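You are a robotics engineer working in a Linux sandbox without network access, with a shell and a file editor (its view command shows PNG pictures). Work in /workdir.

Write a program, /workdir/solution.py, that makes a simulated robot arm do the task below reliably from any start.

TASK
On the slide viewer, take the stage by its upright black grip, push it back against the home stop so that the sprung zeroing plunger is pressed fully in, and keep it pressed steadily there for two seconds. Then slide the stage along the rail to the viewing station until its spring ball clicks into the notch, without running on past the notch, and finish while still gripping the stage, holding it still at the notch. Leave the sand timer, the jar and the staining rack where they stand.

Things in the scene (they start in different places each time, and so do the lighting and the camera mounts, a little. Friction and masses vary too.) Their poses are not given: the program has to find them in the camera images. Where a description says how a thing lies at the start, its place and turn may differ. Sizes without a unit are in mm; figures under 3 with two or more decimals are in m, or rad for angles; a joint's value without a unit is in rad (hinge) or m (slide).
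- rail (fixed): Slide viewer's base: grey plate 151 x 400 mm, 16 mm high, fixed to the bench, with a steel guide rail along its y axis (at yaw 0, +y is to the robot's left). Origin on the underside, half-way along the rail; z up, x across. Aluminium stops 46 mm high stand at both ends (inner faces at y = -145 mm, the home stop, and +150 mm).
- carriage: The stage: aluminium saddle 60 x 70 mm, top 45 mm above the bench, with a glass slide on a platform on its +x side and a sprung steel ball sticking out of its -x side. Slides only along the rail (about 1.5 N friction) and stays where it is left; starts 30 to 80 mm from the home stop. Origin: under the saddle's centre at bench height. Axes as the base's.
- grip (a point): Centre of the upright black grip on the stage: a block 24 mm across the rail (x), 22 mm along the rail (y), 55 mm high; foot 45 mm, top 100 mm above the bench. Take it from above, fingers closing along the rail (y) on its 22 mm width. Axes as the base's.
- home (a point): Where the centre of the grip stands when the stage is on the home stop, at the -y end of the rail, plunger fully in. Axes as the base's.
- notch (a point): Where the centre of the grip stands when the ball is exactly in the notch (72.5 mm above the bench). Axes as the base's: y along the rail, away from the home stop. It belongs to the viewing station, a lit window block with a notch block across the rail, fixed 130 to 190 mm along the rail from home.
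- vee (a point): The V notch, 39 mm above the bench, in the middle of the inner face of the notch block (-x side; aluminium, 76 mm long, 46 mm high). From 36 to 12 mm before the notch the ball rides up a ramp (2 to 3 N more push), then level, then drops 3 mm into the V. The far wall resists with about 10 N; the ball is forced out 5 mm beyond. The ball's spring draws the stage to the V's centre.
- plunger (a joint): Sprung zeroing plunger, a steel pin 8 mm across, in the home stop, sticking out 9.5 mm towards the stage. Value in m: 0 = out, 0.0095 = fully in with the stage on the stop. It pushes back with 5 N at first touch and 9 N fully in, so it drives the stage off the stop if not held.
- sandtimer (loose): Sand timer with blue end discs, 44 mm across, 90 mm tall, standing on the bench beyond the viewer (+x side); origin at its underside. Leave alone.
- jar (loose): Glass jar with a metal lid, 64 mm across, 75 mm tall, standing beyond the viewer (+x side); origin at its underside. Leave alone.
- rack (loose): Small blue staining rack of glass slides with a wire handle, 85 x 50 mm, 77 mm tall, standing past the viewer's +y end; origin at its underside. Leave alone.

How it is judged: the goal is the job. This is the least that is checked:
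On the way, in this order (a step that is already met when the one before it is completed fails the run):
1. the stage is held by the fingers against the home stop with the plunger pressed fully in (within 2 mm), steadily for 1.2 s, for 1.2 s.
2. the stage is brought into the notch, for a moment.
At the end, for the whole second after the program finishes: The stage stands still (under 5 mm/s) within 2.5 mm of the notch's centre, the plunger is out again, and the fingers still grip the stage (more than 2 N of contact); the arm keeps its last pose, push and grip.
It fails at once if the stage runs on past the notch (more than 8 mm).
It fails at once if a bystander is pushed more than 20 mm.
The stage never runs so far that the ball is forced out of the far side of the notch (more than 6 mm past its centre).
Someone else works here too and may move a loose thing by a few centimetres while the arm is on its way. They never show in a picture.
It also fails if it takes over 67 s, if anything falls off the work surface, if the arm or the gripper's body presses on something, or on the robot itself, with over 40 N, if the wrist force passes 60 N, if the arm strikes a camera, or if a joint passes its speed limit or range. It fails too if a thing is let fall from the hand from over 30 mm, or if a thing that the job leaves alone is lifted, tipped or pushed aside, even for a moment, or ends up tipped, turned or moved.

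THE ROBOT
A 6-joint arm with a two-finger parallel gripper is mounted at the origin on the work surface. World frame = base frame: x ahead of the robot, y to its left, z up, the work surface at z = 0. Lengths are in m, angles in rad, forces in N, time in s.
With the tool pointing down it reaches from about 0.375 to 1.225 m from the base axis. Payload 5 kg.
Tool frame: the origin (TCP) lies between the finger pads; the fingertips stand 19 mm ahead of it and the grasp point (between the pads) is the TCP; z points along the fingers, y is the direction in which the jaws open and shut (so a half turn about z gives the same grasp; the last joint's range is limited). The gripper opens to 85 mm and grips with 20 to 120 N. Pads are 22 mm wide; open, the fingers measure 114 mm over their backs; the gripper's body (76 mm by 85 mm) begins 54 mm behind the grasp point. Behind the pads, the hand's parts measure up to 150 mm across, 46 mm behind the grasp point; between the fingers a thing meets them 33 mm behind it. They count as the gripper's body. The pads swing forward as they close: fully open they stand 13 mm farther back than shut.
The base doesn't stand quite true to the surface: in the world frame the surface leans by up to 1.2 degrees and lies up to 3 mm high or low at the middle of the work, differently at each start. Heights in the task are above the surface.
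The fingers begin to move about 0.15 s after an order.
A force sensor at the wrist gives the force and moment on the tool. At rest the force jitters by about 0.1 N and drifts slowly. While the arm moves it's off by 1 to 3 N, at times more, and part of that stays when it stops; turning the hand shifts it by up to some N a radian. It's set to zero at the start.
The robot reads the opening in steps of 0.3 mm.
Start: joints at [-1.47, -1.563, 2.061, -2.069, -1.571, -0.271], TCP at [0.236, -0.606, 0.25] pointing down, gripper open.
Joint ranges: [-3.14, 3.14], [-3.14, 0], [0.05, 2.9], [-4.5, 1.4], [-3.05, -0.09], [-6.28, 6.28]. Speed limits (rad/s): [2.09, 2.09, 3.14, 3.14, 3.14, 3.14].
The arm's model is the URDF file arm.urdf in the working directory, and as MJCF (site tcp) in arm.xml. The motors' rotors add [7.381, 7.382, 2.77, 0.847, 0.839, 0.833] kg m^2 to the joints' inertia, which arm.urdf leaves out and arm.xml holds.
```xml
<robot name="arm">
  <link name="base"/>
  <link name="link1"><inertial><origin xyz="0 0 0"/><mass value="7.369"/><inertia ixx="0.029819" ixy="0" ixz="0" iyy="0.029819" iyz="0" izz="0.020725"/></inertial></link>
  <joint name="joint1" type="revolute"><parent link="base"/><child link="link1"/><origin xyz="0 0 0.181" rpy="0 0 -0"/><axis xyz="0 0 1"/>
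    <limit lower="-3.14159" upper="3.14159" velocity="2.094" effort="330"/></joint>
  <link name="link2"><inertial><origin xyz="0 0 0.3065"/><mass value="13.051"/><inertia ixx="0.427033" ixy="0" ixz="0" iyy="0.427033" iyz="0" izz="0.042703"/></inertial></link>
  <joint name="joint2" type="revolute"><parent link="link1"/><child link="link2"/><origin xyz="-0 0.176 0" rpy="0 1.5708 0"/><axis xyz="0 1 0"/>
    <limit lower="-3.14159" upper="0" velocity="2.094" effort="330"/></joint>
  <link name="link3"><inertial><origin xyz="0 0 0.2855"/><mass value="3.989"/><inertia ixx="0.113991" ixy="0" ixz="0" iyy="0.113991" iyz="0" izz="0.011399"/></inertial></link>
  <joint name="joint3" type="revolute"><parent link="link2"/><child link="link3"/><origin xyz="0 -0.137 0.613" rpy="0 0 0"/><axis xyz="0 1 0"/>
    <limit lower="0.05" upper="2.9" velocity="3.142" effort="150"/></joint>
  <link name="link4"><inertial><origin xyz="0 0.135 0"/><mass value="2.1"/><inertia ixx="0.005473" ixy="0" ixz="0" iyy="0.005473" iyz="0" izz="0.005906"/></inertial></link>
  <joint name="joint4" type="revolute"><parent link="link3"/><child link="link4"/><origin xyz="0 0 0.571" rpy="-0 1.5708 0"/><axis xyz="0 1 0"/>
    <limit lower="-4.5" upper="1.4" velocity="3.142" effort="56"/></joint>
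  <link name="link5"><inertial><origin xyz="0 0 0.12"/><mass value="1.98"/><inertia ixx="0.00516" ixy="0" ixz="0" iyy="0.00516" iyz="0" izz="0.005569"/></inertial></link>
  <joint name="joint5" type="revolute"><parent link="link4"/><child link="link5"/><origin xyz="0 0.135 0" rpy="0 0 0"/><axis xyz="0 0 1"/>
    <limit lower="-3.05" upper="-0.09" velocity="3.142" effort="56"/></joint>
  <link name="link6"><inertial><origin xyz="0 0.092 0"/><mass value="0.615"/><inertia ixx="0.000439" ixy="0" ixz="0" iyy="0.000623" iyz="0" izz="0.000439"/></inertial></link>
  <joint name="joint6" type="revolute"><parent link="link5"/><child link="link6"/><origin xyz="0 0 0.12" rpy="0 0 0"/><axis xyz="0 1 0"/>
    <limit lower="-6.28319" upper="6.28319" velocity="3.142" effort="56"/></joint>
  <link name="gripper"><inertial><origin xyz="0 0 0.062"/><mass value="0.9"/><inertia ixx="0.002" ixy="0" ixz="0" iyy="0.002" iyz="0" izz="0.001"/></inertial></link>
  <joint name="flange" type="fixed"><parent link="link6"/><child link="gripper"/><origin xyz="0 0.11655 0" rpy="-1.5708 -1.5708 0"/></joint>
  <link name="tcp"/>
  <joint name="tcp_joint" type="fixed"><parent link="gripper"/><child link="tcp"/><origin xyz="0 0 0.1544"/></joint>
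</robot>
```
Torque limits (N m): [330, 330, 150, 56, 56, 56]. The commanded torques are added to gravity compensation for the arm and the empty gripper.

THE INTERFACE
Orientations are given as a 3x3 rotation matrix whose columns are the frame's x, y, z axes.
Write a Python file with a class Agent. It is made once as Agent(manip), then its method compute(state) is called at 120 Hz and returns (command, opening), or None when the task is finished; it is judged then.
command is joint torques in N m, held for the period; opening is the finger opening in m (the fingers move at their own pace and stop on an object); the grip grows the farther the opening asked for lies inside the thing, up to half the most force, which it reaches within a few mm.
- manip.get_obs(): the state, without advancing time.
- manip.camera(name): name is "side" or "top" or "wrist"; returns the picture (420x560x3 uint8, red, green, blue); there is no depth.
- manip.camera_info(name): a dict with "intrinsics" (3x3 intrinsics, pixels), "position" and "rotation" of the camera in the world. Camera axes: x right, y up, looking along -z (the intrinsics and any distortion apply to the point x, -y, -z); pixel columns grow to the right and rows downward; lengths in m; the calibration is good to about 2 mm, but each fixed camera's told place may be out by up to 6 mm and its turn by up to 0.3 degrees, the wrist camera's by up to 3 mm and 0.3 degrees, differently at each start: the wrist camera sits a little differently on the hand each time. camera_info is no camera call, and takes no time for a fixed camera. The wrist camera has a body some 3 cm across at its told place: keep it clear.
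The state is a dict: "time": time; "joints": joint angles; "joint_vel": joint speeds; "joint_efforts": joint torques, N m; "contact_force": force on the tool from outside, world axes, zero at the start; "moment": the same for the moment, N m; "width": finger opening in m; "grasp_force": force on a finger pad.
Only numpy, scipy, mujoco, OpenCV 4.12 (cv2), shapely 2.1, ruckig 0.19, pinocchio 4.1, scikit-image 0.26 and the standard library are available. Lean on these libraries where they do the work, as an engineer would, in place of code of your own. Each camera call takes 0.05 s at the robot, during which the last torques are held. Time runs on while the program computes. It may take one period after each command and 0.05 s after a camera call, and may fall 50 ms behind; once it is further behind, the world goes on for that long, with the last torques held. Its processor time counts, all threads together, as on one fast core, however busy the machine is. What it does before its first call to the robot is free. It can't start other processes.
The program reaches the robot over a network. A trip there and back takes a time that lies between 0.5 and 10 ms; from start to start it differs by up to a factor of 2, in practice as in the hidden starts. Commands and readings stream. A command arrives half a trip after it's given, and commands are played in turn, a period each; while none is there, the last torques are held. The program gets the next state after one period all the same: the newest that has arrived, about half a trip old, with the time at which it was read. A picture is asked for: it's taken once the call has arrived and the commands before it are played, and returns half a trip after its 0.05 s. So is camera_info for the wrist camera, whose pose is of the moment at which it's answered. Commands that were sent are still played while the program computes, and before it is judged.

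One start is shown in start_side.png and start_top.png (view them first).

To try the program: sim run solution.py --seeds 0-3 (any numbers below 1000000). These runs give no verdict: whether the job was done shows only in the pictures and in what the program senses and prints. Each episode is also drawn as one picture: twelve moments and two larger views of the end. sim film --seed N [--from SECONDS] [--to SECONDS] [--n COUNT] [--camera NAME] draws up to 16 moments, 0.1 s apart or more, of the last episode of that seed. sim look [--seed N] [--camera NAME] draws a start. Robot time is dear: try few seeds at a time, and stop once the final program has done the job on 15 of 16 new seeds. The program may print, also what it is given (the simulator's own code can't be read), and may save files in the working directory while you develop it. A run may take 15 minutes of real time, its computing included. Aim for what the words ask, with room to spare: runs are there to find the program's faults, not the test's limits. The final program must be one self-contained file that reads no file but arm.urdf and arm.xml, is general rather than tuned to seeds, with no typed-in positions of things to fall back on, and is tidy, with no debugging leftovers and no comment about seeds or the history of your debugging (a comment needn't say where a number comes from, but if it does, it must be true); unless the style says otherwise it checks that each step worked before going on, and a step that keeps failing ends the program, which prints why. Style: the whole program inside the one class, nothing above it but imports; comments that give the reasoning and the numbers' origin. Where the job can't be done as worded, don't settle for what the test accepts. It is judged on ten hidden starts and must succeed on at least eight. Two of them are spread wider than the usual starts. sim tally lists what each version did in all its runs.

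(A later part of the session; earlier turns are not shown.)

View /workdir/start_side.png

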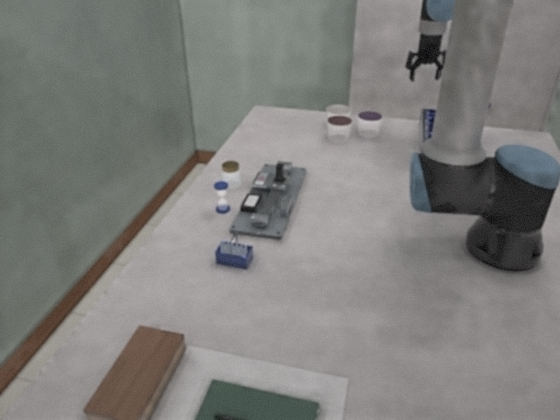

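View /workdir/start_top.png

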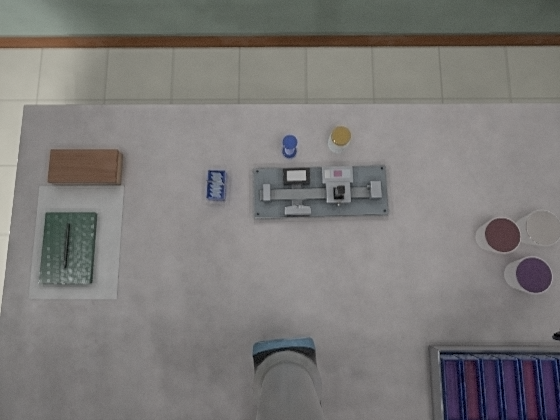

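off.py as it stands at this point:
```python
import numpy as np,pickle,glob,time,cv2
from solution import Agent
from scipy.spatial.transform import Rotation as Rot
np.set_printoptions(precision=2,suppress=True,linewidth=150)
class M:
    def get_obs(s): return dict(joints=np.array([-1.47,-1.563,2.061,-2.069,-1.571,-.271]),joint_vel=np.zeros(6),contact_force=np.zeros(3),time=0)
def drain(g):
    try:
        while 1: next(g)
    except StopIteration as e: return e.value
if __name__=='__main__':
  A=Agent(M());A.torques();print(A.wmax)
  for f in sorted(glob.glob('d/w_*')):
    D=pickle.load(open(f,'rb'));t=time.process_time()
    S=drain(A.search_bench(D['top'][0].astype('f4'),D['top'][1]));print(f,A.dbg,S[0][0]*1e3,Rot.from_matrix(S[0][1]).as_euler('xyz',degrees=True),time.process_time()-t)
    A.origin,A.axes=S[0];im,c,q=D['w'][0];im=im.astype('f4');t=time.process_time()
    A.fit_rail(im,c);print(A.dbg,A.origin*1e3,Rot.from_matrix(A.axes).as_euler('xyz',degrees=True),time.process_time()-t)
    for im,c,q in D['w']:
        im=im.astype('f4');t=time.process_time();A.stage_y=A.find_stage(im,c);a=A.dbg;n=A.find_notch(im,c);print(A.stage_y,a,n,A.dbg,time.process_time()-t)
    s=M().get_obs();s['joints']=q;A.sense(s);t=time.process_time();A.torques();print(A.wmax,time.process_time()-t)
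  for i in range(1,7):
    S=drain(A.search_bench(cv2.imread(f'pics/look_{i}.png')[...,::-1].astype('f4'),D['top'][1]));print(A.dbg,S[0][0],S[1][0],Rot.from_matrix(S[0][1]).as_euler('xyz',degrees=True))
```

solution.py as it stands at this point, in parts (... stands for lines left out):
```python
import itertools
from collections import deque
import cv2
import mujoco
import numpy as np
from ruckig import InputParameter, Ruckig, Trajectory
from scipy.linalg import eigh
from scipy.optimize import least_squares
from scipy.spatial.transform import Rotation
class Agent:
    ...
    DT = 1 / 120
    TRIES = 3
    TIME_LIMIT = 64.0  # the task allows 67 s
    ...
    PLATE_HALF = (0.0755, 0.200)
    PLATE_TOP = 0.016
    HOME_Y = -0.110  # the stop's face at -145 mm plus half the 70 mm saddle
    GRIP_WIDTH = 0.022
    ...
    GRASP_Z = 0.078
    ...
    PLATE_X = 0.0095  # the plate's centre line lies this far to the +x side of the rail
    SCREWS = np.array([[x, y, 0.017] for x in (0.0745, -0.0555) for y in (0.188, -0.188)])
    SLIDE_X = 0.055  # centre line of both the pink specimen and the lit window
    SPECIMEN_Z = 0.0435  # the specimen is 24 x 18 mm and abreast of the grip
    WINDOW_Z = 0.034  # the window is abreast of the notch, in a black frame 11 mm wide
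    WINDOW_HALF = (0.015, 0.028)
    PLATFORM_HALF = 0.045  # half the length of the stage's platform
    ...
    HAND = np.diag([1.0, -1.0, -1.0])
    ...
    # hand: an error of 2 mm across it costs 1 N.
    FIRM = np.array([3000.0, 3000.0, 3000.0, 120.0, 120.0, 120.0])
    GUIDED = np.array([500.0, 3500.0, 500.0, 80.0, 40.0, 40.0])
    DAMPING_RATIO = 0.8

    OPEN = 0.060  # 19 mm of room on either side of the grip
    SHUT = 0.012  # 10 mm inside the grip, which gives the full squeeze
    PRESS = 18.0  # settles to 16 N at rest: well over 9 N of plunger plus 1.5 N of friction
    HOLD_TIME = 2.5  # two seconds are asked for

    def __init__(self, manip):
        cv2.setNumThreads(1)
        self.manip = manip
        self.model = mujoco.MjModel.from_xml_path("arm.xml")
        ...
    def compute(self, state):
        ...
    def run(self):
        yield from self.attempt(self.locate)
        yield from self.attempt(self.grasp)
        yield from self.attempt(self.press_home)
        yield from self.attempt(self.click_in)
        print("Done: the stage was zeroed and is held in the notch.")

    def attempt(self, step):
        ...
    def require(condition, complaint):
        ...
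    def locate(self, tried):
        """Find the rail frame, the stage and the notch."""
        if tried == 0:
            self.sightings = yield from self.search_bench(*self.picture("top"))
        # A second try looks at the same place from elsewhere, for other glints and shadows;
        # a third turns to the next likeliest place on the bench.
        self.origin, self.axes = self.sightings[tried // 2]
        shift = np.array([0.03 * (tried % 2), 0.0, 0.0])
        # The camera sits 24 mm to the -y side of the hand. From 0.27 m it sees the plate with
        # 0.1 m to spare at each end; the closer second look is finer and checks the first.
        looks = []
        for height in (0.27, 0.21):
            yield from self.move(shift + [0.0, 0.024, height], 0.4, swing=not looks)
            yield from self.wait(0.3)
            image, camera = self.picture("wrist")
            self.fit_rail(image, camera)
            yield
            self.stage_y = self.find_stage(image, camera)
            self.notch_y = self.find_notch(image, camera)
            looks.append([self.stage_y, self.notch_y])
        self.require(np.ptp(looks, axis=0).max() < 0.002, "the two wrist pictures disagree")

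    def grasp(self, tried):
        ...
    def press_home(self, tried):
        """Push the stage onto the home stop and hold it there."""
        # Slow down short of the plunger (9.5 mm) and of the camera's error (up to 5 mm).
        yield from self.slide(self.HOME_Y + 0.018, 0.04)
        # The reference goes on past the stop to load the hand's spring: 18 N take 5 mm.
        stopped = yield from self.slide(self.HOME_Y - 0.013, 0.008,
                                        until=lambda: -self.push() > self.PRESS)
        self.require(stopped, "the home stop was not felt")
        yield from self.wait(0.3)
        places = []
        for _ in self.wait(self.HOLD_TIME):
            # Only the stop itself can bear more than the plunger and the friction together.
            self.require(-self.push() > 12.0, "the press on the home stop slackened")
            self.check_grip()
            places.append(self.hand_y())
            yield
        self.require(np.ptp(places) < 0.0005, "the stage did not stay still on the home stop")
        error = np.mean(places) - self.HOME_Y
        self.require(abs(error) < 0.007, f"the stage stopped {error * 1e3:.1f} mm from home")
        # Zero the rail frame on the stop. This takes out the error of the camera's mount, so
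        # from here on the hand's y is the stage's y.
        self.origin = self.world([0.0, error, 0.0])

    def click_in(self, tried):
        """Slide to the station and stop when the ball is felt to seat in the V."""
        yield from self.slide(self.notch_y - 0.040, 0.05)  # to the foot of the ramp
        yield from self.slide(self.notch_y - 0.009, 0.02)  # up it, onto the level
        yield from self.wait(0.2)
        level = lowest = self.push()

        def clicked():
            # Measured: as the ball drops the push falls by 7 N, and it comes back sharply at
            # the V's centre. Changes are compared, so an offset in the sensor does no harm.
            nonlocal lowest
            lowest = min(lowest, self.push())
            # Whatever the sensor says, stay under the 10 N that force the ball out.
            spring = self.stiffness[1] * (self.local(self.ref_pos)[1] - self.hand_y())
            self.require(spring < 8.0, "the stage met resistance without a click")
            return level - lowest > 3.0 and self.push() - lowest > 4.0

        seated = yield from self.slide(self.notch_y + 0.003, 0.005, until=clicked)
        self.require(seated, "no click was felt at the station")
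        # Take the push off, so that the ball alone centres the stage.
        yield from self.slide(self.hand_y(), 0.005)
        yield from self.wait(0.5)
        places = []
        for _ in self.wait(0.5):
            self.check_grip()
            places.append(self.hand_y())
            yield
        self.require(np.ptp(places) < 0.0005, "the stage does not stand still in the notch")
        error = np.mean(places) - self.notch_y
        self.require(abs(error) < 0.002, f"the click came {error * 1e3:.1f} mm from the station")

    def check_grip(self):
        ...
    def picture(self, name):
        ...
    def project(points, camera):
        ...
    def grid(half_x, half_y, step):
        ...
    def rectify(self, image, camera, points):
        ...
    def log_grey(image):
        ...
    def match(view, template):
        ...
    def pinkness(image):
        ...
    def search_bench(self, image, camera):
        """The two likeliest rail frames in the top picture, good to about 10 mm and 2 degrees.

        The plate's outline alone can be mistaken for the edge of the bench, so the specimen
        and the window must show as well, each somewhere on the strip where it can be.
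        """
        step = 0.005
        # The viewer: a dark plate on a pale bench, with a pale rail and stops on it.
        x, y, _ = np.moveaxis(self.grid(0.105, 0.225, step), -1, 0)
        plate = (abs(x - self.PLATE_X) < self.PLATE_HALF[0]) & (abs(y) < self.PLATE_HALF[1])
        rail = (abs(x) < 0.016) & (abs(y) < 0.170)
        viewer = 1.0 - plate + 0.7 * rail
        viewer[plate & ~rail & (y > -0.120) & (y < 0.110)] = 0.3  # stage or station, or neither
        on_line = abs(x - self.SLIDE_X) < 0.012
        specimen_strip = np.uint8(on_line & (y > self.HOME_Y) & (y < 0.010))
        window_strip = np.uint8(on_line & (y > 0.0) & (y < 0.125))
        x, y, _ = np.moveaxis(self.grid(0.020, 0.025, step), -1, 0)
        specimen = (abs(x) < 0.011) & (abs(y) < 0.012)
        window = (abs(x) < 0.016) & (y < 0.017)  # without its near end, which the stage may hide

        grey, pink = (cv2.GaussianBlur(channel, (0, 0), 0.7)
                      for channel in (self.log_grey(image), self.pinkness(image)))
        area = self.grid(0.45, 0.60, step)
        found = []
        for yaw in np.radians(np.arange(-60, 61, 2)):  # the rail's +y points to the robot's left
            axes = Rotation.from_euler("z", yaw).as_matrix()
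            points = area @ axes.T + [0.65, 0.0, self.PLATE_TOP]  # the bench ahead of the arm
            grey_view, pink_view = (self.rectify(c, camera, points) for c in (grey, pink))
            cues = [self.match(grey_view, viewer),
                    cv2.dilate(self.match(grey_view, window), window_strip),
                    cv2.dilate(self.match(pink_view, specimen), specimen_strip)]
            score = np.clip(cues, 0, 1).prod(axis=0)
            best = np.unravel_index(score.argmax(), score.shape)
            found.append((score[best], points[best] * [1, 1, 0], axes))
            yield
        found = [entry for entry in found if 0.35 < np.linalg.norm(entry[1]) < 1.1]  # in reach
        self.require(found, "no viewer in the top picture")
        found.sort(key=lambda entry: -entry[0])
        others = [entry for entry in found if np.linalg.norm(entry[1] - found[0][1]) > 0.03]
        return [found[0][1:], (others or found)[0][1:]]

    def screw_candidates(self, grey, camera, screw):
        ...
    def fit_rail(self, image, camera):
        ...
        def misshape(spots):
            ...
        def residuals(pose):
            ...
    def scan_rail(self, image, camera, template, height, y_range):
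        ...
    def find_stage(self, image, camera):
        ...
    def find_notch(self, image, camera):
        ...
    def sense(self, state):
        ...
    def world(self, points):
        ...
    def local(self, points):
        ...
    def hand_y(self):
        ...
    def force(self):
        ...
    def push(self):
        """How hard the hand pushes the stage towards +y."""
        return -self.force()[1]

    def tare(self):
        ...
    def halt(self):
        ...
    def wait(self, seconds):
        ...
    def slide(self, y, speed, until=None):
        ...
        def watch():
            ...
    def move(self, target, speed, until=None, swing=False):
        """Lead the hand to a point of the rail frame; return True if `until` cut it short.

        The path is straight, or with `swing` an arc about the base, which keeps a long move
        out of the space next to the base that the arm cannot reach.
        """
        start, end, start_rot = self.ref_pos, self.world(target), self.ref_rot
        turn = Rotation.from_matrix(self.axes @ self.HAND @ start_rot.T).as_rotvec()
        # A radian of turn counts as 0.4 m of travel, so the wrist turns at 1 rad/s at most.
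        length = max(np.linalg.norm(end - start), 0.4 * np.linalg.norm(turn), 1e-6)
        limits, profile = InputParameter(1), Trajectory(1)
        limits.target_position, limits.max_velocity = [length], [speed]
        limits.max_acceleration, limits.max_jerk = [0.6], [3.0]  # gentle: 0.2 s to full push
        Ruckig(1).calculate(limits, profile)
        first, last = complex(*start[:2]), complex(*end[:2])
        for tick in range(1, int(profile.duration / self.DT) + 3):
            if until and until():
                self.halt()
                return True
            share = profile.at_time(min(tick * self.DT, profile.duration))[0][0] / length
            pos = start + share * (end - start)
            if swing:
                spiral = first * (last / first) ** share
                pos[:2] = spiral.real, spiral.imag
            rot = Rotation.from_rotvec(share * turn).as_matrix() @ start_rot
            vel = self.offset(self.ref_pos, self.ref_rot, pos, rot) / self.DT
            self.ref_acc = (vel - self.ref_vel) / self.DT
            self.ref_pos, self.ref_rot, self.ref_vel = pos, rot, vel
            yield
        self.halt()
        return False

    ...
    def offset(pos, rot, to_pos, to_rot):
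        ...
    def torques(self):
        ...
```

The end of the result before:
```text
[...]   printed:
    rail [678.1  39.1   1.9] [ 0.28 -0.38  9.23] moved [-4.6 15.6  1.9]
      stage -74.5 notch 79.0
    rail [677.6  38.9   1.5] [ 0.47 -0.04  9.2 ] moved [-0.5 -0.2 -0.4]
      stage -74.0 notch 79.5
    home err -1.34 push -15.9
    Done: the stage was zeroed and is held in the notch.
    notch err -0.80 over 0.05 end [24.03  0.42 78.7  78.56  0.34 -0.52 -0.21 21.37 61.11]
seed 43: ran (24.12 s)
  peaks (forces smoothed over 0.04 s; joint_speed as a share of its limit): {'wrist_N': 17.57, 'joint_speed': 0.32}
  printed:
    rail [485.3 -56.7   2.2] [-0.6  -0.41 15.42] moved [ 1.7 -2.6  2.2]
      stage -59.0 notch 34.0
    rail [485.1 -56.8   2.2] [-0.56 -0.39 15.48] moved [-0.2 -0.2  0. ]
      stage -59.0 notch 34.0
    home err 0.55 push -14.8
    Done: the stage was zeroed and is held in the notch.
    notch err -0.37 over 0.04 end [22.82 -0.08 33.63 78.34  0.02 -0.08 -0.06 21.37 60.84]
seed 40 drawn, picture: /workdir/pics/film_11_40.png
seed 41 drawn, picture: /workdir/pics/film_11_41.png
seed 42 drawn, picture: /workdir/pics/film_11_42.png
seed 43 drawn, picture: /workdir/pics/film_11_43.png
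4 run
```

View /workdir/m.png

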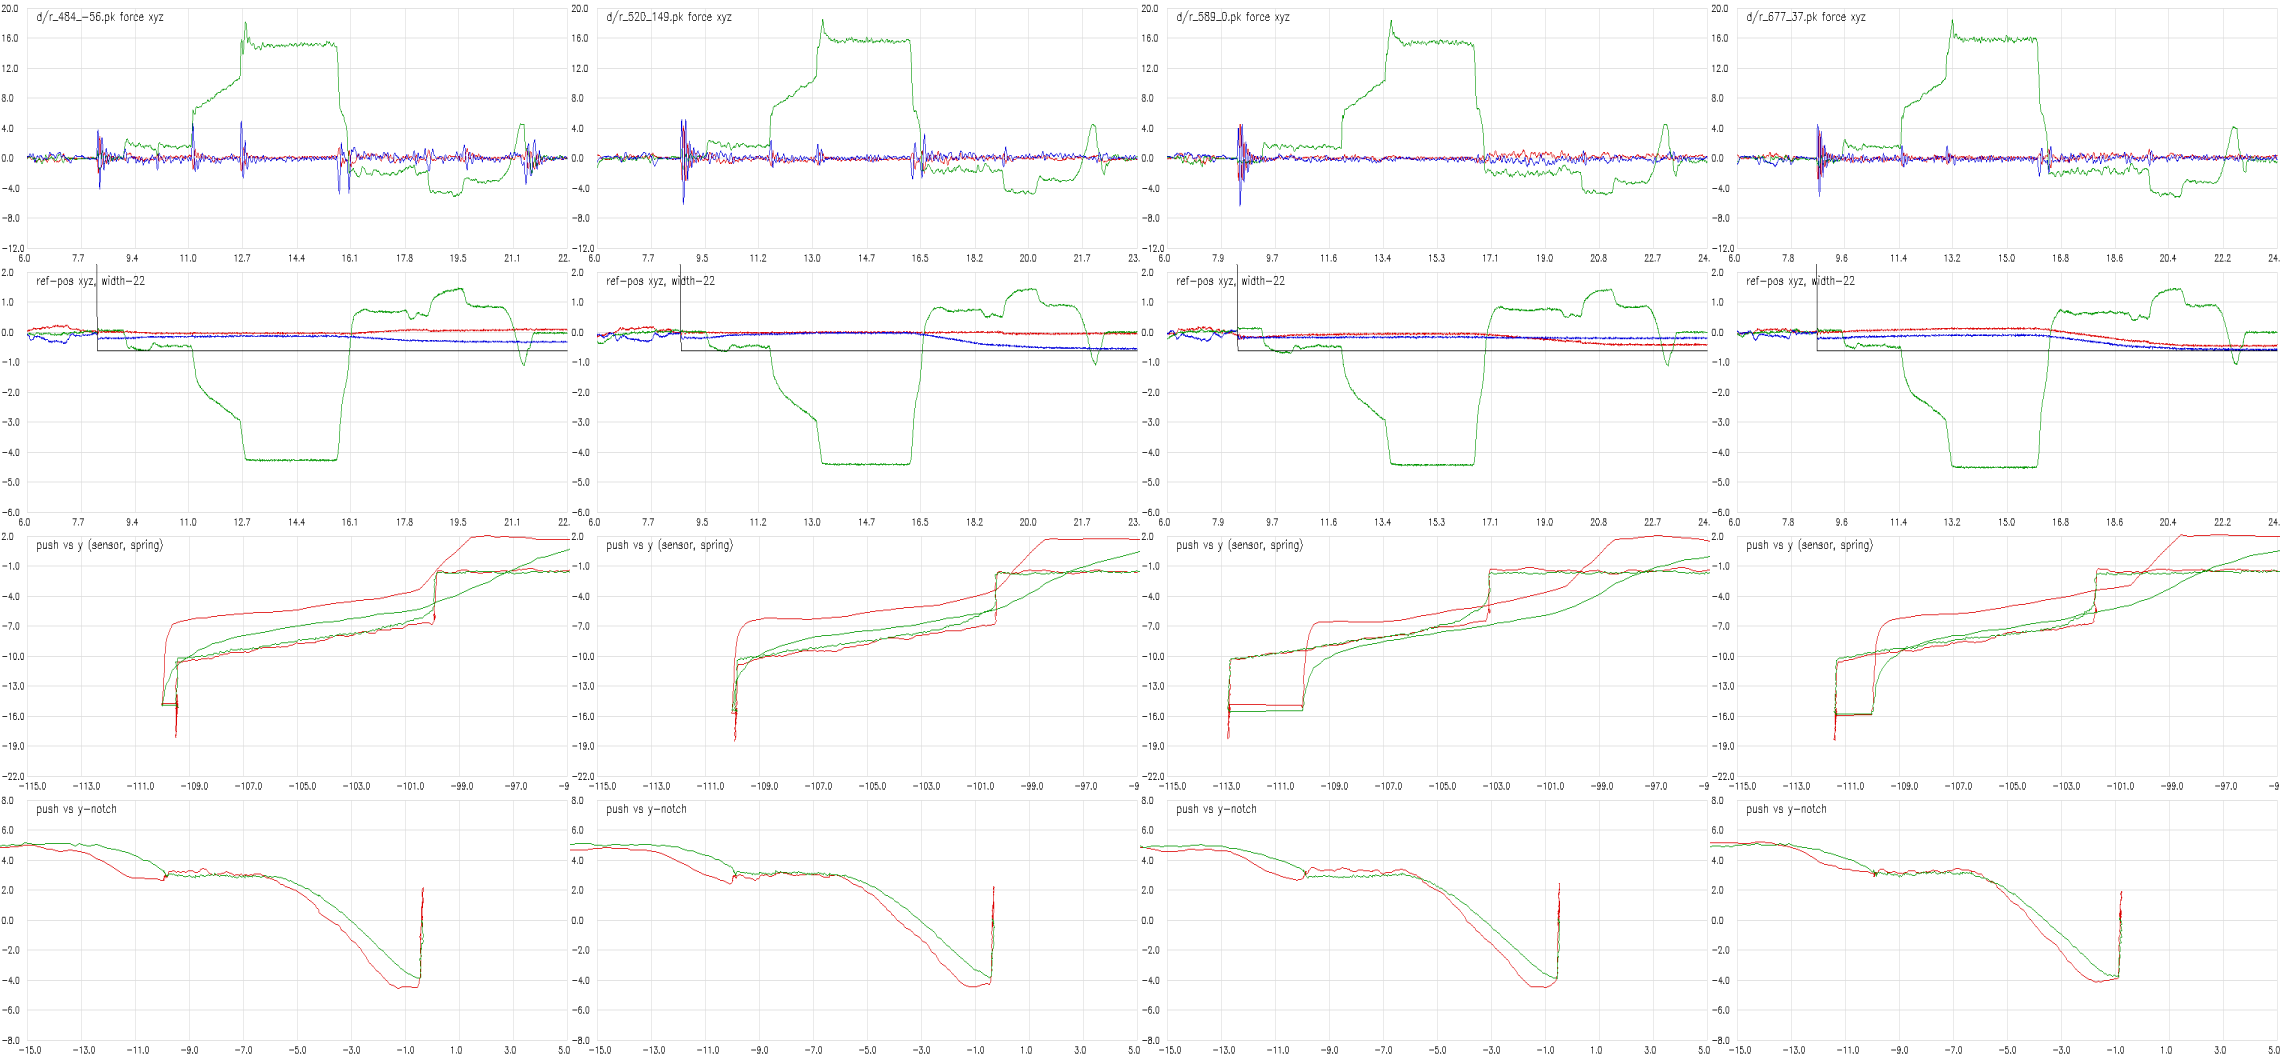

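```bash
cd /workdir; python - <<'E'
s=open('solution.py').read()
s=s.replace('''        # The reference goes on past the stop to load the hand's spring: 18 N take 5 mm.
''','''        # The reference goes on past the stop to load the hand's spring: 18 N take 5 mm. The
        # spring sets the press, not the sensor, which also reads the bump against the stop.
''').replace("until=lambda: -self.push() > self.PRESS)","until=lambda: -self.spring_push() > self.PRESS)")
s=s.replace('''            spring = self.stiffness[1] * (self.local(self.ref_pos)[1] - self.hand_y())
            self.require(spring < 8.0,''','''            self.require(self.spring_push() < 8.0,''')
s=s.replace('''        """How hard the hand pushes the stage towards +y."""
        return -self.force()[1]
''','''        """How hard the hand pushes the stage towards +y, by the wrist sensor."""
        return -self.force()[1]

    def spring_push(self):
        """The same push, as the impedance spring is loaded."""
        return self.stiffness[1] * (self.local(self.ref_pos)[1] - self.hand_y())
''')
s=s.replace("# settles to 16 N at rest: well over 9 N of plunger plus 1.5 N of friction","# 9 N of plunger and 1.5 N of friction, with room for both to vary")
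s=s.replace('''        print("Done: the stage was zeroed and is held in the notch.")
''','')
s=s.replace('''        self.origin = self.world([0.0, error, 0.0])
''','''        self.origin = self.world([0.0, error, 0.0])
        print(f"Held on the home stop with {-self.push():.0f} N for {self.HOLD_TIME} s.")
''')
s=s.replace('''mm from the station")
''','''mm from the station")
        print(f"Clicked into the notch, {error * 1e3:+.1f} mm from where the camera saw it.")
''')
s=s.replace("good to about 10 mm and 2 degrees","good to a centimetre or two")
s=s.replace("# gentle: 0.2 s to full push","# 0.2 s to full acceleration")
s=s.replace("From 0.27 m it sees the plate with\n        # 0.1 m to spare at each end; the closer second look is finer and checks the first.","From 0.27 m it sees the plate with\n        # 0.08 m to spare at each end; the closer second look is finer and checks the first.")
open('solution.py','w').write(s)
E
cat > stress.py <<'E'
from off import *
A=Agent(M());rng=np.random.default_rng(0)
for f in sorted(glob.glob('d/r_*')):
    D=pickle.load(open(f,'rb'));res=[]
    for name,gain,noise in [('plain',1,0),('dark',.45,3),('bright',1.6,2),('noisy',1,7),('shadow',0,2)]:
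        ok=0;why=set()
        for k in range(8):
            im,c=D['P'][1+k%2];im=im.astype('f4')
            g=gain or (1-.5*cv2.GaussianBlur((cv2.resize(rng.random((6,8)),(560,420),interpolation=cv2.INTER_CUBIC)>.5).astype('f4'),(0,0),3))[...,None]
            im=np.clip(im*g+rng.normal(0,noise+1e-9,im.shape),0,255).astype('f4')
            A.origin=D['o']+rng.uniform(-1,1,3)*[.02,.025,.003];A.axes=Rot.from_euler('z',rng.uniform(-4,4),degrees=True).as_matrix()@D['R']
            try:
                A.fit_rail(im,c);A.stage_y=A.find_stage(im,c);n=A.find_notch(im,c)
                if abs(n-D['n'])<.0015 and abs(A.stage_y-D['s'])<.0015: ok+=1
                else: why.add('WRONG')
            except RuntimeError as e: why.add(str(e)[:18])
        res.append((name,ok,*why))
    print(res)
E
python stress.py; cat solution.py; awk 'length>100' solution.py
```

```text
[('plain', 8), ('dark', 8), ('bright', 8), ('noisy', 8), ('shadow', 8)]
[('plain', 8), ('dark', 8), ('bright', 8), ('noisy', 8), ('shadow', 8)]
[('plain', 8), ('dark', 8), ('bright', 8), ('noisy', 8), ('shadow', 8)]
[('plain', 8), ('dark', 8), ('bright', 8), ('noisy', 8), ('shadow', 8)]
import itertools
from collections import deque

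import cv2
import mujoco
import numpy as np
from ruckig import InputParameter, Ruckig, Trajectory
from scipy.linalg import eigh
from scipy.optimize import least_squares
from scipy.spatial.transform import Rotation


class Agent:
    """Zero the slide viewer's stage on its home stop, then click it into the notch.

    The top camera finds the viewer roughly; the wrist camera then measures the rail, the
    stage and the station to about a millimetre. The rest is done by feel, with the hand
    stiff along the rail and soft across it. Each step is a generator that yields once per
    control period and raises RuntimeError when its check fails.

    Units are m, rad, N and s. "Rail frame" is the task's frame of the viewer's base.
    """

    DT = 1 / 120
    TRIES = 3
    TIME_LIMIT = 64.0  # the task allows 67 s

    # From the task's description, in the rail frame.
    PLATE_HALF = (0.0755, 0.200)
    PLATE_TOP = 0.016
    HOME_Y = -0.110  # the stop's face at -145 mm plus half the 70 mm saddle
    GRIP_WIDTH = 0.022
    # The grip spans 45..100 mm. At 78 mm the fingertips (19 mm ahead) clear the saddle by
    # 14 mm, and the palm (33 mm behind) clears the grip's top by 11 mm.
    GRASP_Z = 0.078

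    # The viewer's own dimensions, triangulated from wrist pictures, in the rail frame.
    PLATE_X = 0.0095  # the plate's centre line lies this far to the +x side of the rail
    SCREWS = np.array([[x, y, 0.017] for x in (0.0745, -0.0555) for y in (0.188, -0.188)])
    SLIDE_X = 0.055  # centre line of both the pink specimen and the lit window
    SPECIMEN_Z = 0.0435  # the specimen is 24 x 18 mm and abreast of the grip
    WINDOW_Z = 0.034  # the window is abreast of the notch, in a black frame 11 mm wide
    WINDOW_HALF = (0.015, 0.028)
    PLATFORM_HALF = 0.045  # half the length of the stage's platform

    # The hand's axes in the rail frame: pointing down, jaws along the rail, and the wrist
    # camera on the +x side, which is the turn nearest to the arm's start.
    HAND = np.diag([1.0, -1.0, -1.0])

    # Stiffness along (N/m) and about (N m/rad) the rail's x, y, z. FIRM keeps the fastest
    # mode near 25 rad/s, slow enough for a 10 ms network trip. In GUIDED the rail leads the
    # hand: an error of 2 mm across it costs 1 N.
    FIRM = np.array([3000.0, 3000.0, 3000.0, 120.0, 120.0, 120.0])
    GUIDED = np.array([500.0, 3500.0, 500.0, 80.0, 40.0, 40.0])
    DAMPING_RATIO = 0.8

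    OPEN = 0.060  # 19 mm of room on either side of the grip
    SHUT = 0.012  # 10 mm inside the grip, which gives the full squeeze
    PRESS = 18.0  # 9 N of plunger and 1.5 N of friction, with room for both to vary
    HOLD_TIME = 2.5  # two seconds are asked for

    def __init__(self, manip):
        cv2.setNumThreads(1)
        self.manip = manip
        self.model = mujoco.MjModel.from_xml_path("arm.xml")
        self.model.opt.gravity[:] = 0  # the robot compensates gravity itself
        self.data = mujoco.MjData(self.model)
        self.origin, self.axes = np.zeros(3), np.eye(3)  # the rail frame, once it is found
        self.stiffness = self.FIRM
        self.opening = 0.085
        self.force_zero = np.zeros(3)
        self.forces = deque(maxlen=6)  # 0.05 s of readings, to average out the jitter
        self.sense(manip.get_obs())
        self.ref_pos, self.ref_rot = self.pos.copy(), self.rot.copy()
        self.halt()
        self.job = self.run()

    def compute(self, state):
        self.sense(state)
        try:
            self.require(state["time"] < self.TIME_LIMIT, "out of time")
            next(self.job)
        except StopIteration:
            return None
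        except RuntimeError as reason:
            print(f"Stopped, the job is not done: {reason}")
            return None
        return self.torques(), self.opening

    # ------------------------------------------------------------------ the job

    def run(self):
        yield from self.attempt(self.locate)
        yield from self.attempt(self.grasp)
        yield from self.attempt(self.press_home)
        yield from self.attempt(self.click_in)

    def attempt(self, step):
        """Run a step until its checks pass; end the job if it keeps failing."""
        for tried in range(self.TRIES):
            try:
                return (yield from step(tried))
            except RuntimeError as reason:
                print(f"{step.__name__}, try {tried + 1}: {reason}")
                self.ref_pos = self.pos  # stop pushing against whatever is in the way
                self.halt()
                yield from self.wait(0.3)
        raise RuntimeError(f"{step.__name__} failed {self.TRIES} times")

    @staticmethod
    def require(condition, complaint):
        if not condition:
            raise RuntimeError(complaint)

    def locate(self, tried):
        """Find the rail frame, the stage and the notch."""
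        if tried == 0:
            self.sightings = yield from self.search_bench(*self.picture("top"))
        # A second try looks at the same place from elsewhere, for other glints and shadows;
        # a third turns to the next likeliest place on the bench.
        self.origin, self.axes = self.sightings[tried // 2]
        shift = np.array([0.03 * (tried % 2), 0.0, 0.0])
        # The camera sits 24 mm to the -y side of the hand. From 0.27 m it sees the plate with
        # 0.08 m to spare at each end; the closer second look is finer and checks the first.
        looks = []
        for height in (0.27, 0.21):
            yield from self.move(shift + [0.0, 0.024, height], 0.4, swing=not looks)
            yield from self.wait(0.3)
            image, camera = self.picture("wrist")
            self.fit_rail(image, camera)
            yield
            self.stage_y = self.find_stage(image, camera)
            self.notch_y = self.find_notch(image, camera)
            looks.append([self.stage_y, self.notch_y])
        self.require(np.ptp(looks, axis=0).max() < 0.002, "the two wrist pictures disagree")

    def grasp(self, tried):
        """Come down over the grip and close on it."""
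        if tried:
            self.opening = 0.085
            yield from self.wait(0.8)
            self.stiffness = self.FIRM
            yield from self.move(self.local(self.pos) * [1, 1, 0] + [0, 0, 0.27], 0.1)
            yield from self.locate(1)
        self.opening = self.OPEN
        yield from self.move([0.0, self.stage_y, 0.14], 0.2)  # fingertips 21 mm over the grip
        yield from self.tare()
        # 8 N is well above the 3 N that the sensor may be off while the arm moves.
        blocked = yield from self.move([0.0, self.stage_y, self.GRASP_Z], 0.05,
                                       until=lambda: np.linalg.norm(self.force()) > 8.0)
        self.require(not blocked, "the fingers met something on the way down")
        yield from self.tare()
        self.stiffness = self.GUIDED
        self.opening = self.SHUT
        yield from self.wait(1.2)
        self.check_grip()

    def press_home(self, tried):
        """Push the stage onto the home stop and hold it there."""
        # Slow down short of the plunger (9.5 mm) and of the camera's error (up to 5 mm).
        yield from self.slide(self.HOME_Y + 0.018, 0.04)
        # The reference goes on past the stop to load the hand's spring: 18 N take 5 mm. The
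        # spring sets the press, not the sensor, which also reads the bump against the stop.
        stopped = yield from self.slide(self.HOME_Y - 0.013, 0.008,
                                        until=lambda: -self.spring_push() > self.PRESS)
        self.require(stopped, "the home stop was not felt")
        yield from self.wait(0.3)
        places = []
        for _ in self.wait(self.HOLD_TIME):
            # Only the stop itself can bear more than the plunger and the friction together.
            self.require(-self.push() > 12.0, "the press on the home stop slackened")
            self.check_grip()
            places.append(self.hand_y())
            yield
        self.require(np.ptp(places) < 0.0005, "the stage did not stay still on the home stop")
        error = np.mean(places) - self.HOME_Y
        self.require(abs(error) < 0.007, f"the stage stopped {error * 1e3:.1f} mm from home")
        # Zero the rail frame on the stop. This takes out the error of the camera's mount, so
        # from here on the hand's y is the stage's y.
        self.origin = self.world([0.0, error, 0.0])
        print(f"Held on the home stop with {-self.push():.0f} N for {self.HOLD_TIME} s.")

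    def click_in(self, tried):
        """Slide to the station and stop when the ball is felt to seat in the V."""
        yield from self.slide(self.notch_y - 0.040, 0.05)  # to the foot of the ramp
        yield from self.slide(self.notch_y - 0.009, 0.02)  # up it, onto the level
        yield from self.wait(0.2)
        level = lowest = self.push()

        def clicked():
            # Measured: as the ball drops the push falls by 7 N, and it comes back sharply at
            # the V's centre. Changes are compared, so an offset in the sensor does no harm.
            nonlocal lowest
            lowest = min(lowest, self.push())
            # Whatever the sensor says, stay under the 10 N that force the ball out.
            self.require(self.spring_push() < 8.0, "the stage met resistance without a click")
            return level - lowest > 3.0 and self.push() - lowest > 4.0

        seated = yield from self.slide(self.notch_y + 0.003, 0.005, until=clicked)
        self.require(seated, "no click was felt at the station")
        # Take the push off, so that the ball alone centres the stage.
        yield from self.slide(self.hand_y(), 0.005)
        yield from self.wait(0.5)
        places = []
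        for _ in self.wait(0.5):
            self.check_grip()
            places.append(self.hand_y())
            yield
        self.require(np.ptp(places) < 0.0005, "the stage does not stand still in the notch")
        error = np.mean(places) - self.notch_y
        self.require(abs(error) < 0.002, f"the click came {error * 1e3:.1f} mm from the station")
        print(f"Clicked into the notch, {error * 1e3:+.1f} mm from where the camera saw it.")

    def check_grip(self):
        width, squeeze = self.state["width"], self.state["grasp_force"]
        self.require(abs(width - self.GRIP_WIDTH) < 0.004 and squeeze > 10.0,
                     f"not holding the grip (opening {width * 1e3:.1f} mm, {squeeze:.0f} N)")

    # ------------------------------------------------------------------ seeing

    def picture(self, name):
        return self.manip.camera(name).astype(np.float32), self.manip.camera_info(name)

    @staticmethod
    def project(points, camera):
        rays = (points - camera["position"]) @ camera["rotation"] * [1, -1, -1]
        pixels = rays @ camera["intrinsics"].T
        return pixels[..., :2] / pixels[..., 2:]

    @staticmethod
    def grid(half_x, half_y, step):
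        """Points of a level rectangle about the origin; rows run along x, columns along y."""
        x, y = (np.arange(-n, n + 1) * step for n in (round(half_x / step), round(half_y / step)))
        return np.stack(np.meshgrid(x, y, [0.0], indexing="ij"), axis=-1)[:, :, 0]

    def rectify(self, image, camera, points):
        """Resample a picture on a flat grid of world points."""
        corners = points[[0, 0, -1, -1], [0, -1, 0, -1]]
        rows, columns = points.shape[:2]
        cells = np.float32([[0, 0], [columns - 1, 0], [0, rows - 1], [columns - 1, rows - 1]])
        warp = cv2.getPerspectiveTransform(cells, np.float32(self.project(corners, camera)))
        return cv2.warpPerspective(image, warp, (columns, rows), borderMode=cv2.BORDER_REPLICATE,
                                   flags=cv2.INTER_LINEAR | cv2.WARP_INVERSE_MAP)

    @staticmethod
    def log_grey(image):
        """In the logarithm a shadow shifts the grey levels but leaves the contrasts alone."""
        return np.log(cv2.cvtColor(image, cv2.COLOR_RGB2GRAY) + 10.0)

    @staticmethod
    def match(view, template):
        """Normalised correlation with the template centred on each cell of the view."""
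        score = cv2.matchTemplate(view, np.float32(template), cv2.TM_CCOEFF_NORMED)
        return np.pad(score, [(n // 2, n // 2) for n in template.shape], constant_values=-1)

    @staticmethod
    def pinkness(image):
        """Positive where red and blue both exceed green, whatever the brightness."""
        red, green, blue = cv2.split(image)
        return (np.minimum(red, blue) - green) / (red + green + blue + 30.0)

    def search_bench(self, image, camera):
        """The two likeliest rail frames in the top picture, good to a centimetre or two.

        The plate's outline alone can be mistaken for the edge of the bench, so the specimen
        and the window must show as well, each somewhere on the strip where it can be.
        """
        step = 0.005
        # The viewer: a dark plate on a pale bench, with a pale rail and stops on it.
        x, y, _ = np.moveaxis(self.grid(0.105, 0.225, step), -1, 0)
        plate = (abs(x - self.PLATE_X) < self.PLATE_HALF[0]) & (abs(y) < self.PLATE_HALF[1])
        rail = (abs(x) < 0.016) & (abs(y) < 0.170)
        viewer = 1.0 - plate + 0.7 * rail
        viewer[plate & ~rail & (y > -0.120) & (y < 0.110)] = 0.3  # stage or station, or neither
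        on_line = abs(x - self.SLIDE_X) < 0.012
        specimen_strip = np.uint8(on_line & (y > self.HOME_Y) & (y < 0.010))
        window_strip = np.uint8(on_line & (y > 0.0) & (y < 0.125))
        x, y, _ = np.moveaxis(self.grid(0.020, 0.025, step), -1, 0)
        specimen = (abs(x) < 0.011) & (abs(y) < 0.012)
        window = (abs(x) < 0.016) & (y < 0.017)  # without its near end, which the stage may hide

        grey, pink = (cv2.GaussianBlur(channel, (0, 0), 0.7)
                      for channel in (self.log_grey(image), self.pinkness(image)))
        area = self.grid(0.45, 0.60, step)
        found = []
        for yaw in np.radians(np.arange(-60, 61, 2)):  # the rail's +y points to the robot's left
            axes = Rotation.from_euler("z", yaw).as_matrix()
            points = area @ axes.T + [0.65, 0.0, self.PLATE_TOP]  # the bench ahead of the arm
            grey_view, pink_view = (self.rectify(c, camera, points) for c in (grey, pink))
            cues = [self.match(grey_view, viewer),
                    cv2.dilate(self.match(grey_view, window), window_strip),
                    cv2.dilate(self.match(pink_view, specimen), specimen_strip)]
            score = np.clip(cues, 0, 1).prod(axis=0)
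            best = np.unravel_index(score.argmax(), score.shape)
            found.append((score[best], points[best] * [1, 1, 0], axes))
            yield
        found = [entry for entry in found if 0.35 < np.linalg.norm(entry[1]) < 1.1]  # in reach
        self.require(found, "no viewer in the top picture")
        found.sort(key=lambda entry: -entry[0])
        others = [entry for entry in found if np.linalg.norm(entry[1] - found[0][1]) > 0.03]
        return [found[0][1:], (others or found)[0][1:]]

    def screw_candidates(self, grey, camera, screw):
        """World points of the five most screw-like spots within 44 mm of where one should be."""
        step = 0.0005
        # The heads are dark discs 8 mm across, with plain plate for 3 mm around them.
        template = np.linalg.norm(self.grid(0.006, 0.006, step), axis=-1) > 0.004
        points = self.world(self.grid(0.050, 0.050, step) + screw)
        score = self.match(self.rectify(grey, camera, points), template)
        peaks = np.argwhere((score == cv2.dilate(score, np.ones((13, 13)))) & (score > 0.45))
        return [points[tuple(peak)] for peak in sorted(peaks, key=lambda p: -score[tuple(p)])[:5]]

    def fit_rail(self, image, camera):
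        """Refine the rail frame from the four screws in the plate's corners."""
        grey = self.log_grey(image)
        candidates = [self.screw_candidates(grey, camera, screw) for screw in self.SCREWS]
        self.require(all(candidates), "a corner screw of the plate is not in sight")

        def misshape(spots):
            spans = [np.linalg.norm(p[:, None] - p, axis=-1) for p in (np.array(spots), self.SCREWS)]
            return abs(spans[0] - spans[1]).max()

        pixels = self.project(np.array(min(itertools.product(*candidates), key=misshape)), camera)

        def residuals(pose):
            screws = Rotation.from_euler("xyz", pose[3:]).apply(self.SCREWS) + pose[:3]
            # The bench leans by 1.2 degrees at most: 0.02 rad of lean counts as 0.4 pixel.
            return np.append(self.project(screws, camera) - pixels, 20.0 * pose[3:5])

        guess = np.append(self.origin, Rotation.from_matrix(self.axes).as_euler("xyz"))
        fit = least_squares(residuals, guess, method="lm")
        self.require(abs(fit.fun).max() < 1.2 and abs(fit.x[2]) < 0.015,
                     "the spots taken for screws do not fit the plate")
        self.origin, self.axes = fit.x[:3], Rotation.from_euler("xyz", fit.x[3:]).as_matrix()

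    def scan_rail(self, image, camera, template, height, y_range):
        """Slide a template (0.5 mm cells) along the slide's line; return its best y and score."""
        points = self.grid(0.028, 0.170, 0.0005) + [self.SLIDE_X, 0.0, height]
        score = self.match(self.rectify(image, camera, self.world(points)), template)
        middle = len(score) // 2
        along = score[middle - 4:middle + 5].max(axis=0)  # 2 mm of play across the rail
        y = points[0, :, 1]
        along[(y < y_range[0]) | (y > y_range[1])] = -1
        return y[along.argmax()], along.max()

    def find_stage(self, image, camera):
        """The stage's y, from the pink specimen: the only coloured thing on the viewer."""
        x, y, _ = np.moveaxis(self.grid(0.014, 0.017, 0.0005), -1, 0)
        template = (abs(x) < 0.009) & (abs(y) < 0.012)
        stage_y, score = self.scan_rail(self.pinkness(image), camera, template, self.SPECIMEN_Z,
                                        (self.HOME_Y, 0.05))
        self.require(score > 0.6, "the specimen on the stage is not in sight")
        return stage_y

    def find_notch(self, image, camera):
        """The notch's y, from the lit window's far end; the stage may hide its near end."""
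        x, y, _ = np.moveaxis(self.grid(0.022, 0.009, 0.0005), -1, 0)
        template = (abs(x) < self.WINDOW_HALF[0]) * (0.5 - 0.5 * np.sign(y))
        # The platform's own pale end looks much the same, so the search starts beyond it.
        beyond_stage = self.stage_y + self.PLATFORM_HALF + 0.008
        end_y, score = self.scan_rail(image.mean(axis=-1), camera, template, self.WINDOW_Z,
                                      (beyond_stage, 0.15))
        self.require(score > 0.75, "the lit window is not in sight")
        return end_y - self.WINDOW_HALF[1]

    # ------------------------------------------------------------------ feeling

    def sense(self, state):
        self.state = state
        self.data.qpos[:], self.data.qvel[:] = state["joints"], state["joint_vel"]
        mujoco.mj_forward(self.model, self.data)
        tcp = self.data.site("tcp")
        self.pos, self.rot = tcp.xpos.copy(), tcp.xmat.reshape(3, 3).copy()
        self.forces.append(np.array(state["contact_force"]))

    def world(self, points):
        return np.asarray(points) @ self.axes.T + self.origin

    def local(self, points):
        return (points - self.origin) @ self.axes

    def hand_y(self):
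        return self.local(self.pos)[1]

    def force(self):
        """Force on the hand in the rail frame."""
        return (np.mean(self.forces, axis=0) - self.force_zero) @ self.axes

    def push(self):
        """How hard the hand pushes the stage towards +y, by the wrist sensor."""
        return -self.force()[1]

    def spring_push(self):
        """The same push, as the impedance spring is loaded."""
        return self.stiffness[1] * (self.local(self.ref_pos)[1] - self.hand_y())

    def tare(self):
        """Zero the force at rest, as each move leaves an offset in the sensor."""
        yield from self.wait(0.3)
        self.force_zero = np.mean(self.forces, axis=0)

    # ------------------------------------------------------------------ moving

    def halt(self):
        self.ref_vel, self.ref_acc = np.zeros(6), np.zeros(6)

    def wait(self, seconds):
        for _ in range(round(seconds / self.DT)):
            yield

    def slide(self, y, speed, until=None):
        """Move the gripped stage along the rail, watching the grip and the force."""
        def watch():
            self.check_grip()
            # The hardest that the job asks for is the 18 N press.
            self.require(np.linalg.norm(self.force()) < 28.0, "the stage is jammed")
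            return until and until()

        return (yield from self.move([0.0, y, self.GRASP_Z], speed, watch))

    def move(self, target, speed, until=None, swing=False):
        """Lead the hand to a point of the rail frame; return True if `until` cut it short.

        The path is straight, or with `swing` an arc about the base, which keeps a long move
        out of the space next to the base that the arm cannot reach.
        """
        start, end, start_rot = self.ref_pos, self.world(target), self.ref_rot
        turn = Rotation.from_matrix(self.axes @ self.HAND @ start_rot.T).as_rotvec()
        # A radian of turn counts as 0.4 m of travel, so the wrist turns at 1 rad/s at most.
        length = max(np.linalg.norm(end - start), 0.4 * np.linalg.norm(turn), 1e-6)
        limits, profile = InputParameter(1), Trajectory(1)
        limits.target_position, limits.max_velocity = [length], [speed]
        limits.max_acceleration, limits.max_jerk = [0.6], [3.0]  # 0.2 s to full acceleration
        Ruckig(1).calculate(limits, profile)
        first, last = complex(*start[:2]), complex(*end[:2])
        for tick in range(1, int(profile.duration / self.DT) + 3):
            if until and until():
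                self.halt()
                return True
            share = profile.at_time(min(tick * self.DT, profile.duration))[0][0] / length
            pos = start + share * (end - start)
            if swing:
                spiral = first * (last / first) ** share
                pos[:2] = spiral.real, spiral.imag
            rot = Rotation.from_rotvec(share * turn).as_matrix() @ start_rot
            vel = self.offset(self.ref_pos, self.ref_rot, pos, rot) / self.DT
            self.ref_acc = (vel - self.ref_vel) / self.DT
            self.ref_pos, self.ref_rot, self.ref_vel = pos, rot, vel
            yield
        self.halt()
        return False

    @staticmethod
    def offset(pos, rot, to_pos, to_rot):
        return np.append(to_pos - pos, Rotation.from_matrix(to_rot @ rot.T).as_rotvec())

    def torques(self):
        """Cartesian impedance: a damped spring between the hand and its reference pose."""
        model, data, site = self.model, self.data, self.model.site("tcp")
        jac, jac_rate, inverse = np.zeros((6, 6)), np.zeros((6, 6)), np.zeros((6, 6))
        mujoco.mj_jacSite(model, data, jac[:3], jac[3:], site.id)
        mujoco.mj_jacDot(model, data, jac_rate[:3], jac_rate[3:], self.pos, site.bodyid[0])
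        mujoco.mj_solveM(model, data, inverse, jac)
        inertia = np.linalg.inv(inverse @ jac.T)
        frame = np.kron(np.eye(2), self.axes)
        spring = frame @ np.diag(self.stiffness) @ frame.T
        # Every mode of the spring and the arm's inertia gets the same damping ratio.
        squares, modes = eigh(spring, inertia)
        momenta = inertia @ modes
        damper = momenta @ np.diag(2 * self.DAMPING_RATIO * np.sqrt(squares)) @ momenta.T
        wrench = (spring @ self.offset(self.pos, self.rot, self.ref_pos, self.ref_rot)
                  + damper @ (self.ref_vel - jac @ data.qvel)
                  + inertia @ (self.ref_acc - jac_rate @ data.qvel))
        return jac.T @ wrench + data.qfrc_bias
            spans = [np.linalg.norm(p[:, None] - p, axis=-1) for p in (np.array(spots), self.SCREWS)]
```

```bash
cd /workdir; python - <<'E'
s=open('solution.py').read()
s=s.replace("        if tried == 0:\n            self.sightings","        if not self.sightings:\n            self.sightings")
s=s.replace("        self.stiffness = self.FIRM\n        self.opening = 0.085\n","        self.sightings = []  # rough rail frames from the top camera, the likeliest first\n        self.stage_y = self.notch_y = None\n        self.stiffness = self.FIRM\n        self.opening = 0.085\n",1)
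s=s.replace("the only coloured thing on the viewer","the only pink thing on the viewer")
s=s.replace('''            spans = [np.linalg.norm(p[:, None] - p, axis=-1) for p in (np.array(spots), self.SCREWS)]
            return abs(spans[0] - spans[1]).max()
''','''            return abs(pdist(spots) - pdist(self.SCREWS)).max()
''').replace("from scipy.spatial.transform","from scipy.spatial.distance import pdist\nfrom scipy.spatial.transform")
s=s.replace("        def misshape(spots):","        # Of all the combinations, take the one whose six distances are most like the screws'.\n        def misshape(spots):")
s=s.replace("with plain plate for 3 mm around them","with plain plate around them")
open('solution.py','w').write(s)
E
python stress.py | head -2; python - <<'E'
import sys,time;sys.path.insert(0,'/workdir')
from off import *
from scipy.spatial.distance import pdist
t=time.process_time()
for _ in range(625): abs(pdist([np.zeros(3)]*4)-pdist(Agent.SCREWS)).max()
print(time.process_time()-t)
E
sim run solution.py --seeds 100-103
```

```text
[('plain', 8), ('dark', 8), ('bright', 8), ('noisy', 8), ('shadow', 8)]
[('plain', 8), ('dark', 8), ('bright', 8), ('noisy', 8), ('shadow', 8)]
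0.0230910740000001
seed 100: ran (25.42 s)
  peaks (forces smoothed over 0.04 s; joint_speed as a share of its limit): {'wrist_N': 21.54, 'joint_speed': 0.33}
  printed:
    Held on the home stop with 19 N for 2.5 s.
    Clicked into the notch, -0.5 mm from where the camera saw it.
seed 101: ran (26.02 s)
  peaks (forces smoothed over 0.04 s; joint_speed as a share of its limit): {'wrist_N': 21.11, 'joint_speed': 0.33}
  printed:
    Held on the home stop with 19 N for 2.5 s.
    Clicked into the notch, -0.4 mm from where the camera saw it.
seed 102: ran (25.5 s)
  peaks (forces smoothed over 0.04 s; joint_speed as a share of its limit): {'wrist_N': 20.88, 'joint_speed': 0.32}
  printed:
    Held on the home stop with 19 N for 2.5 s.
    Clicked into the notch, -0.4 mm from where the camera saw it.
seed 103: ran (24.27 s)
  peaks (forces smoothed over 0.04 s; joint_speed as a share of its limit): {'wrist_N': 20.2, 'joint_speed': 0.29}
  printed:
    Held on the home stop with 18 N for 2.5 s.
    Clicked into the notch, -0.6 mm from where the camera saw it.
seed 100 drawn, picture: /workdir/pics/film_15_100.png
seed 101 drawn, picture: /workdir/pics/film_15_101.png
seed 102 drawn, picture: /workdir/pics/film_15_102.png
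seed 103 drawn, picture: /workdir/pics/film_15_103.png
4 run
```

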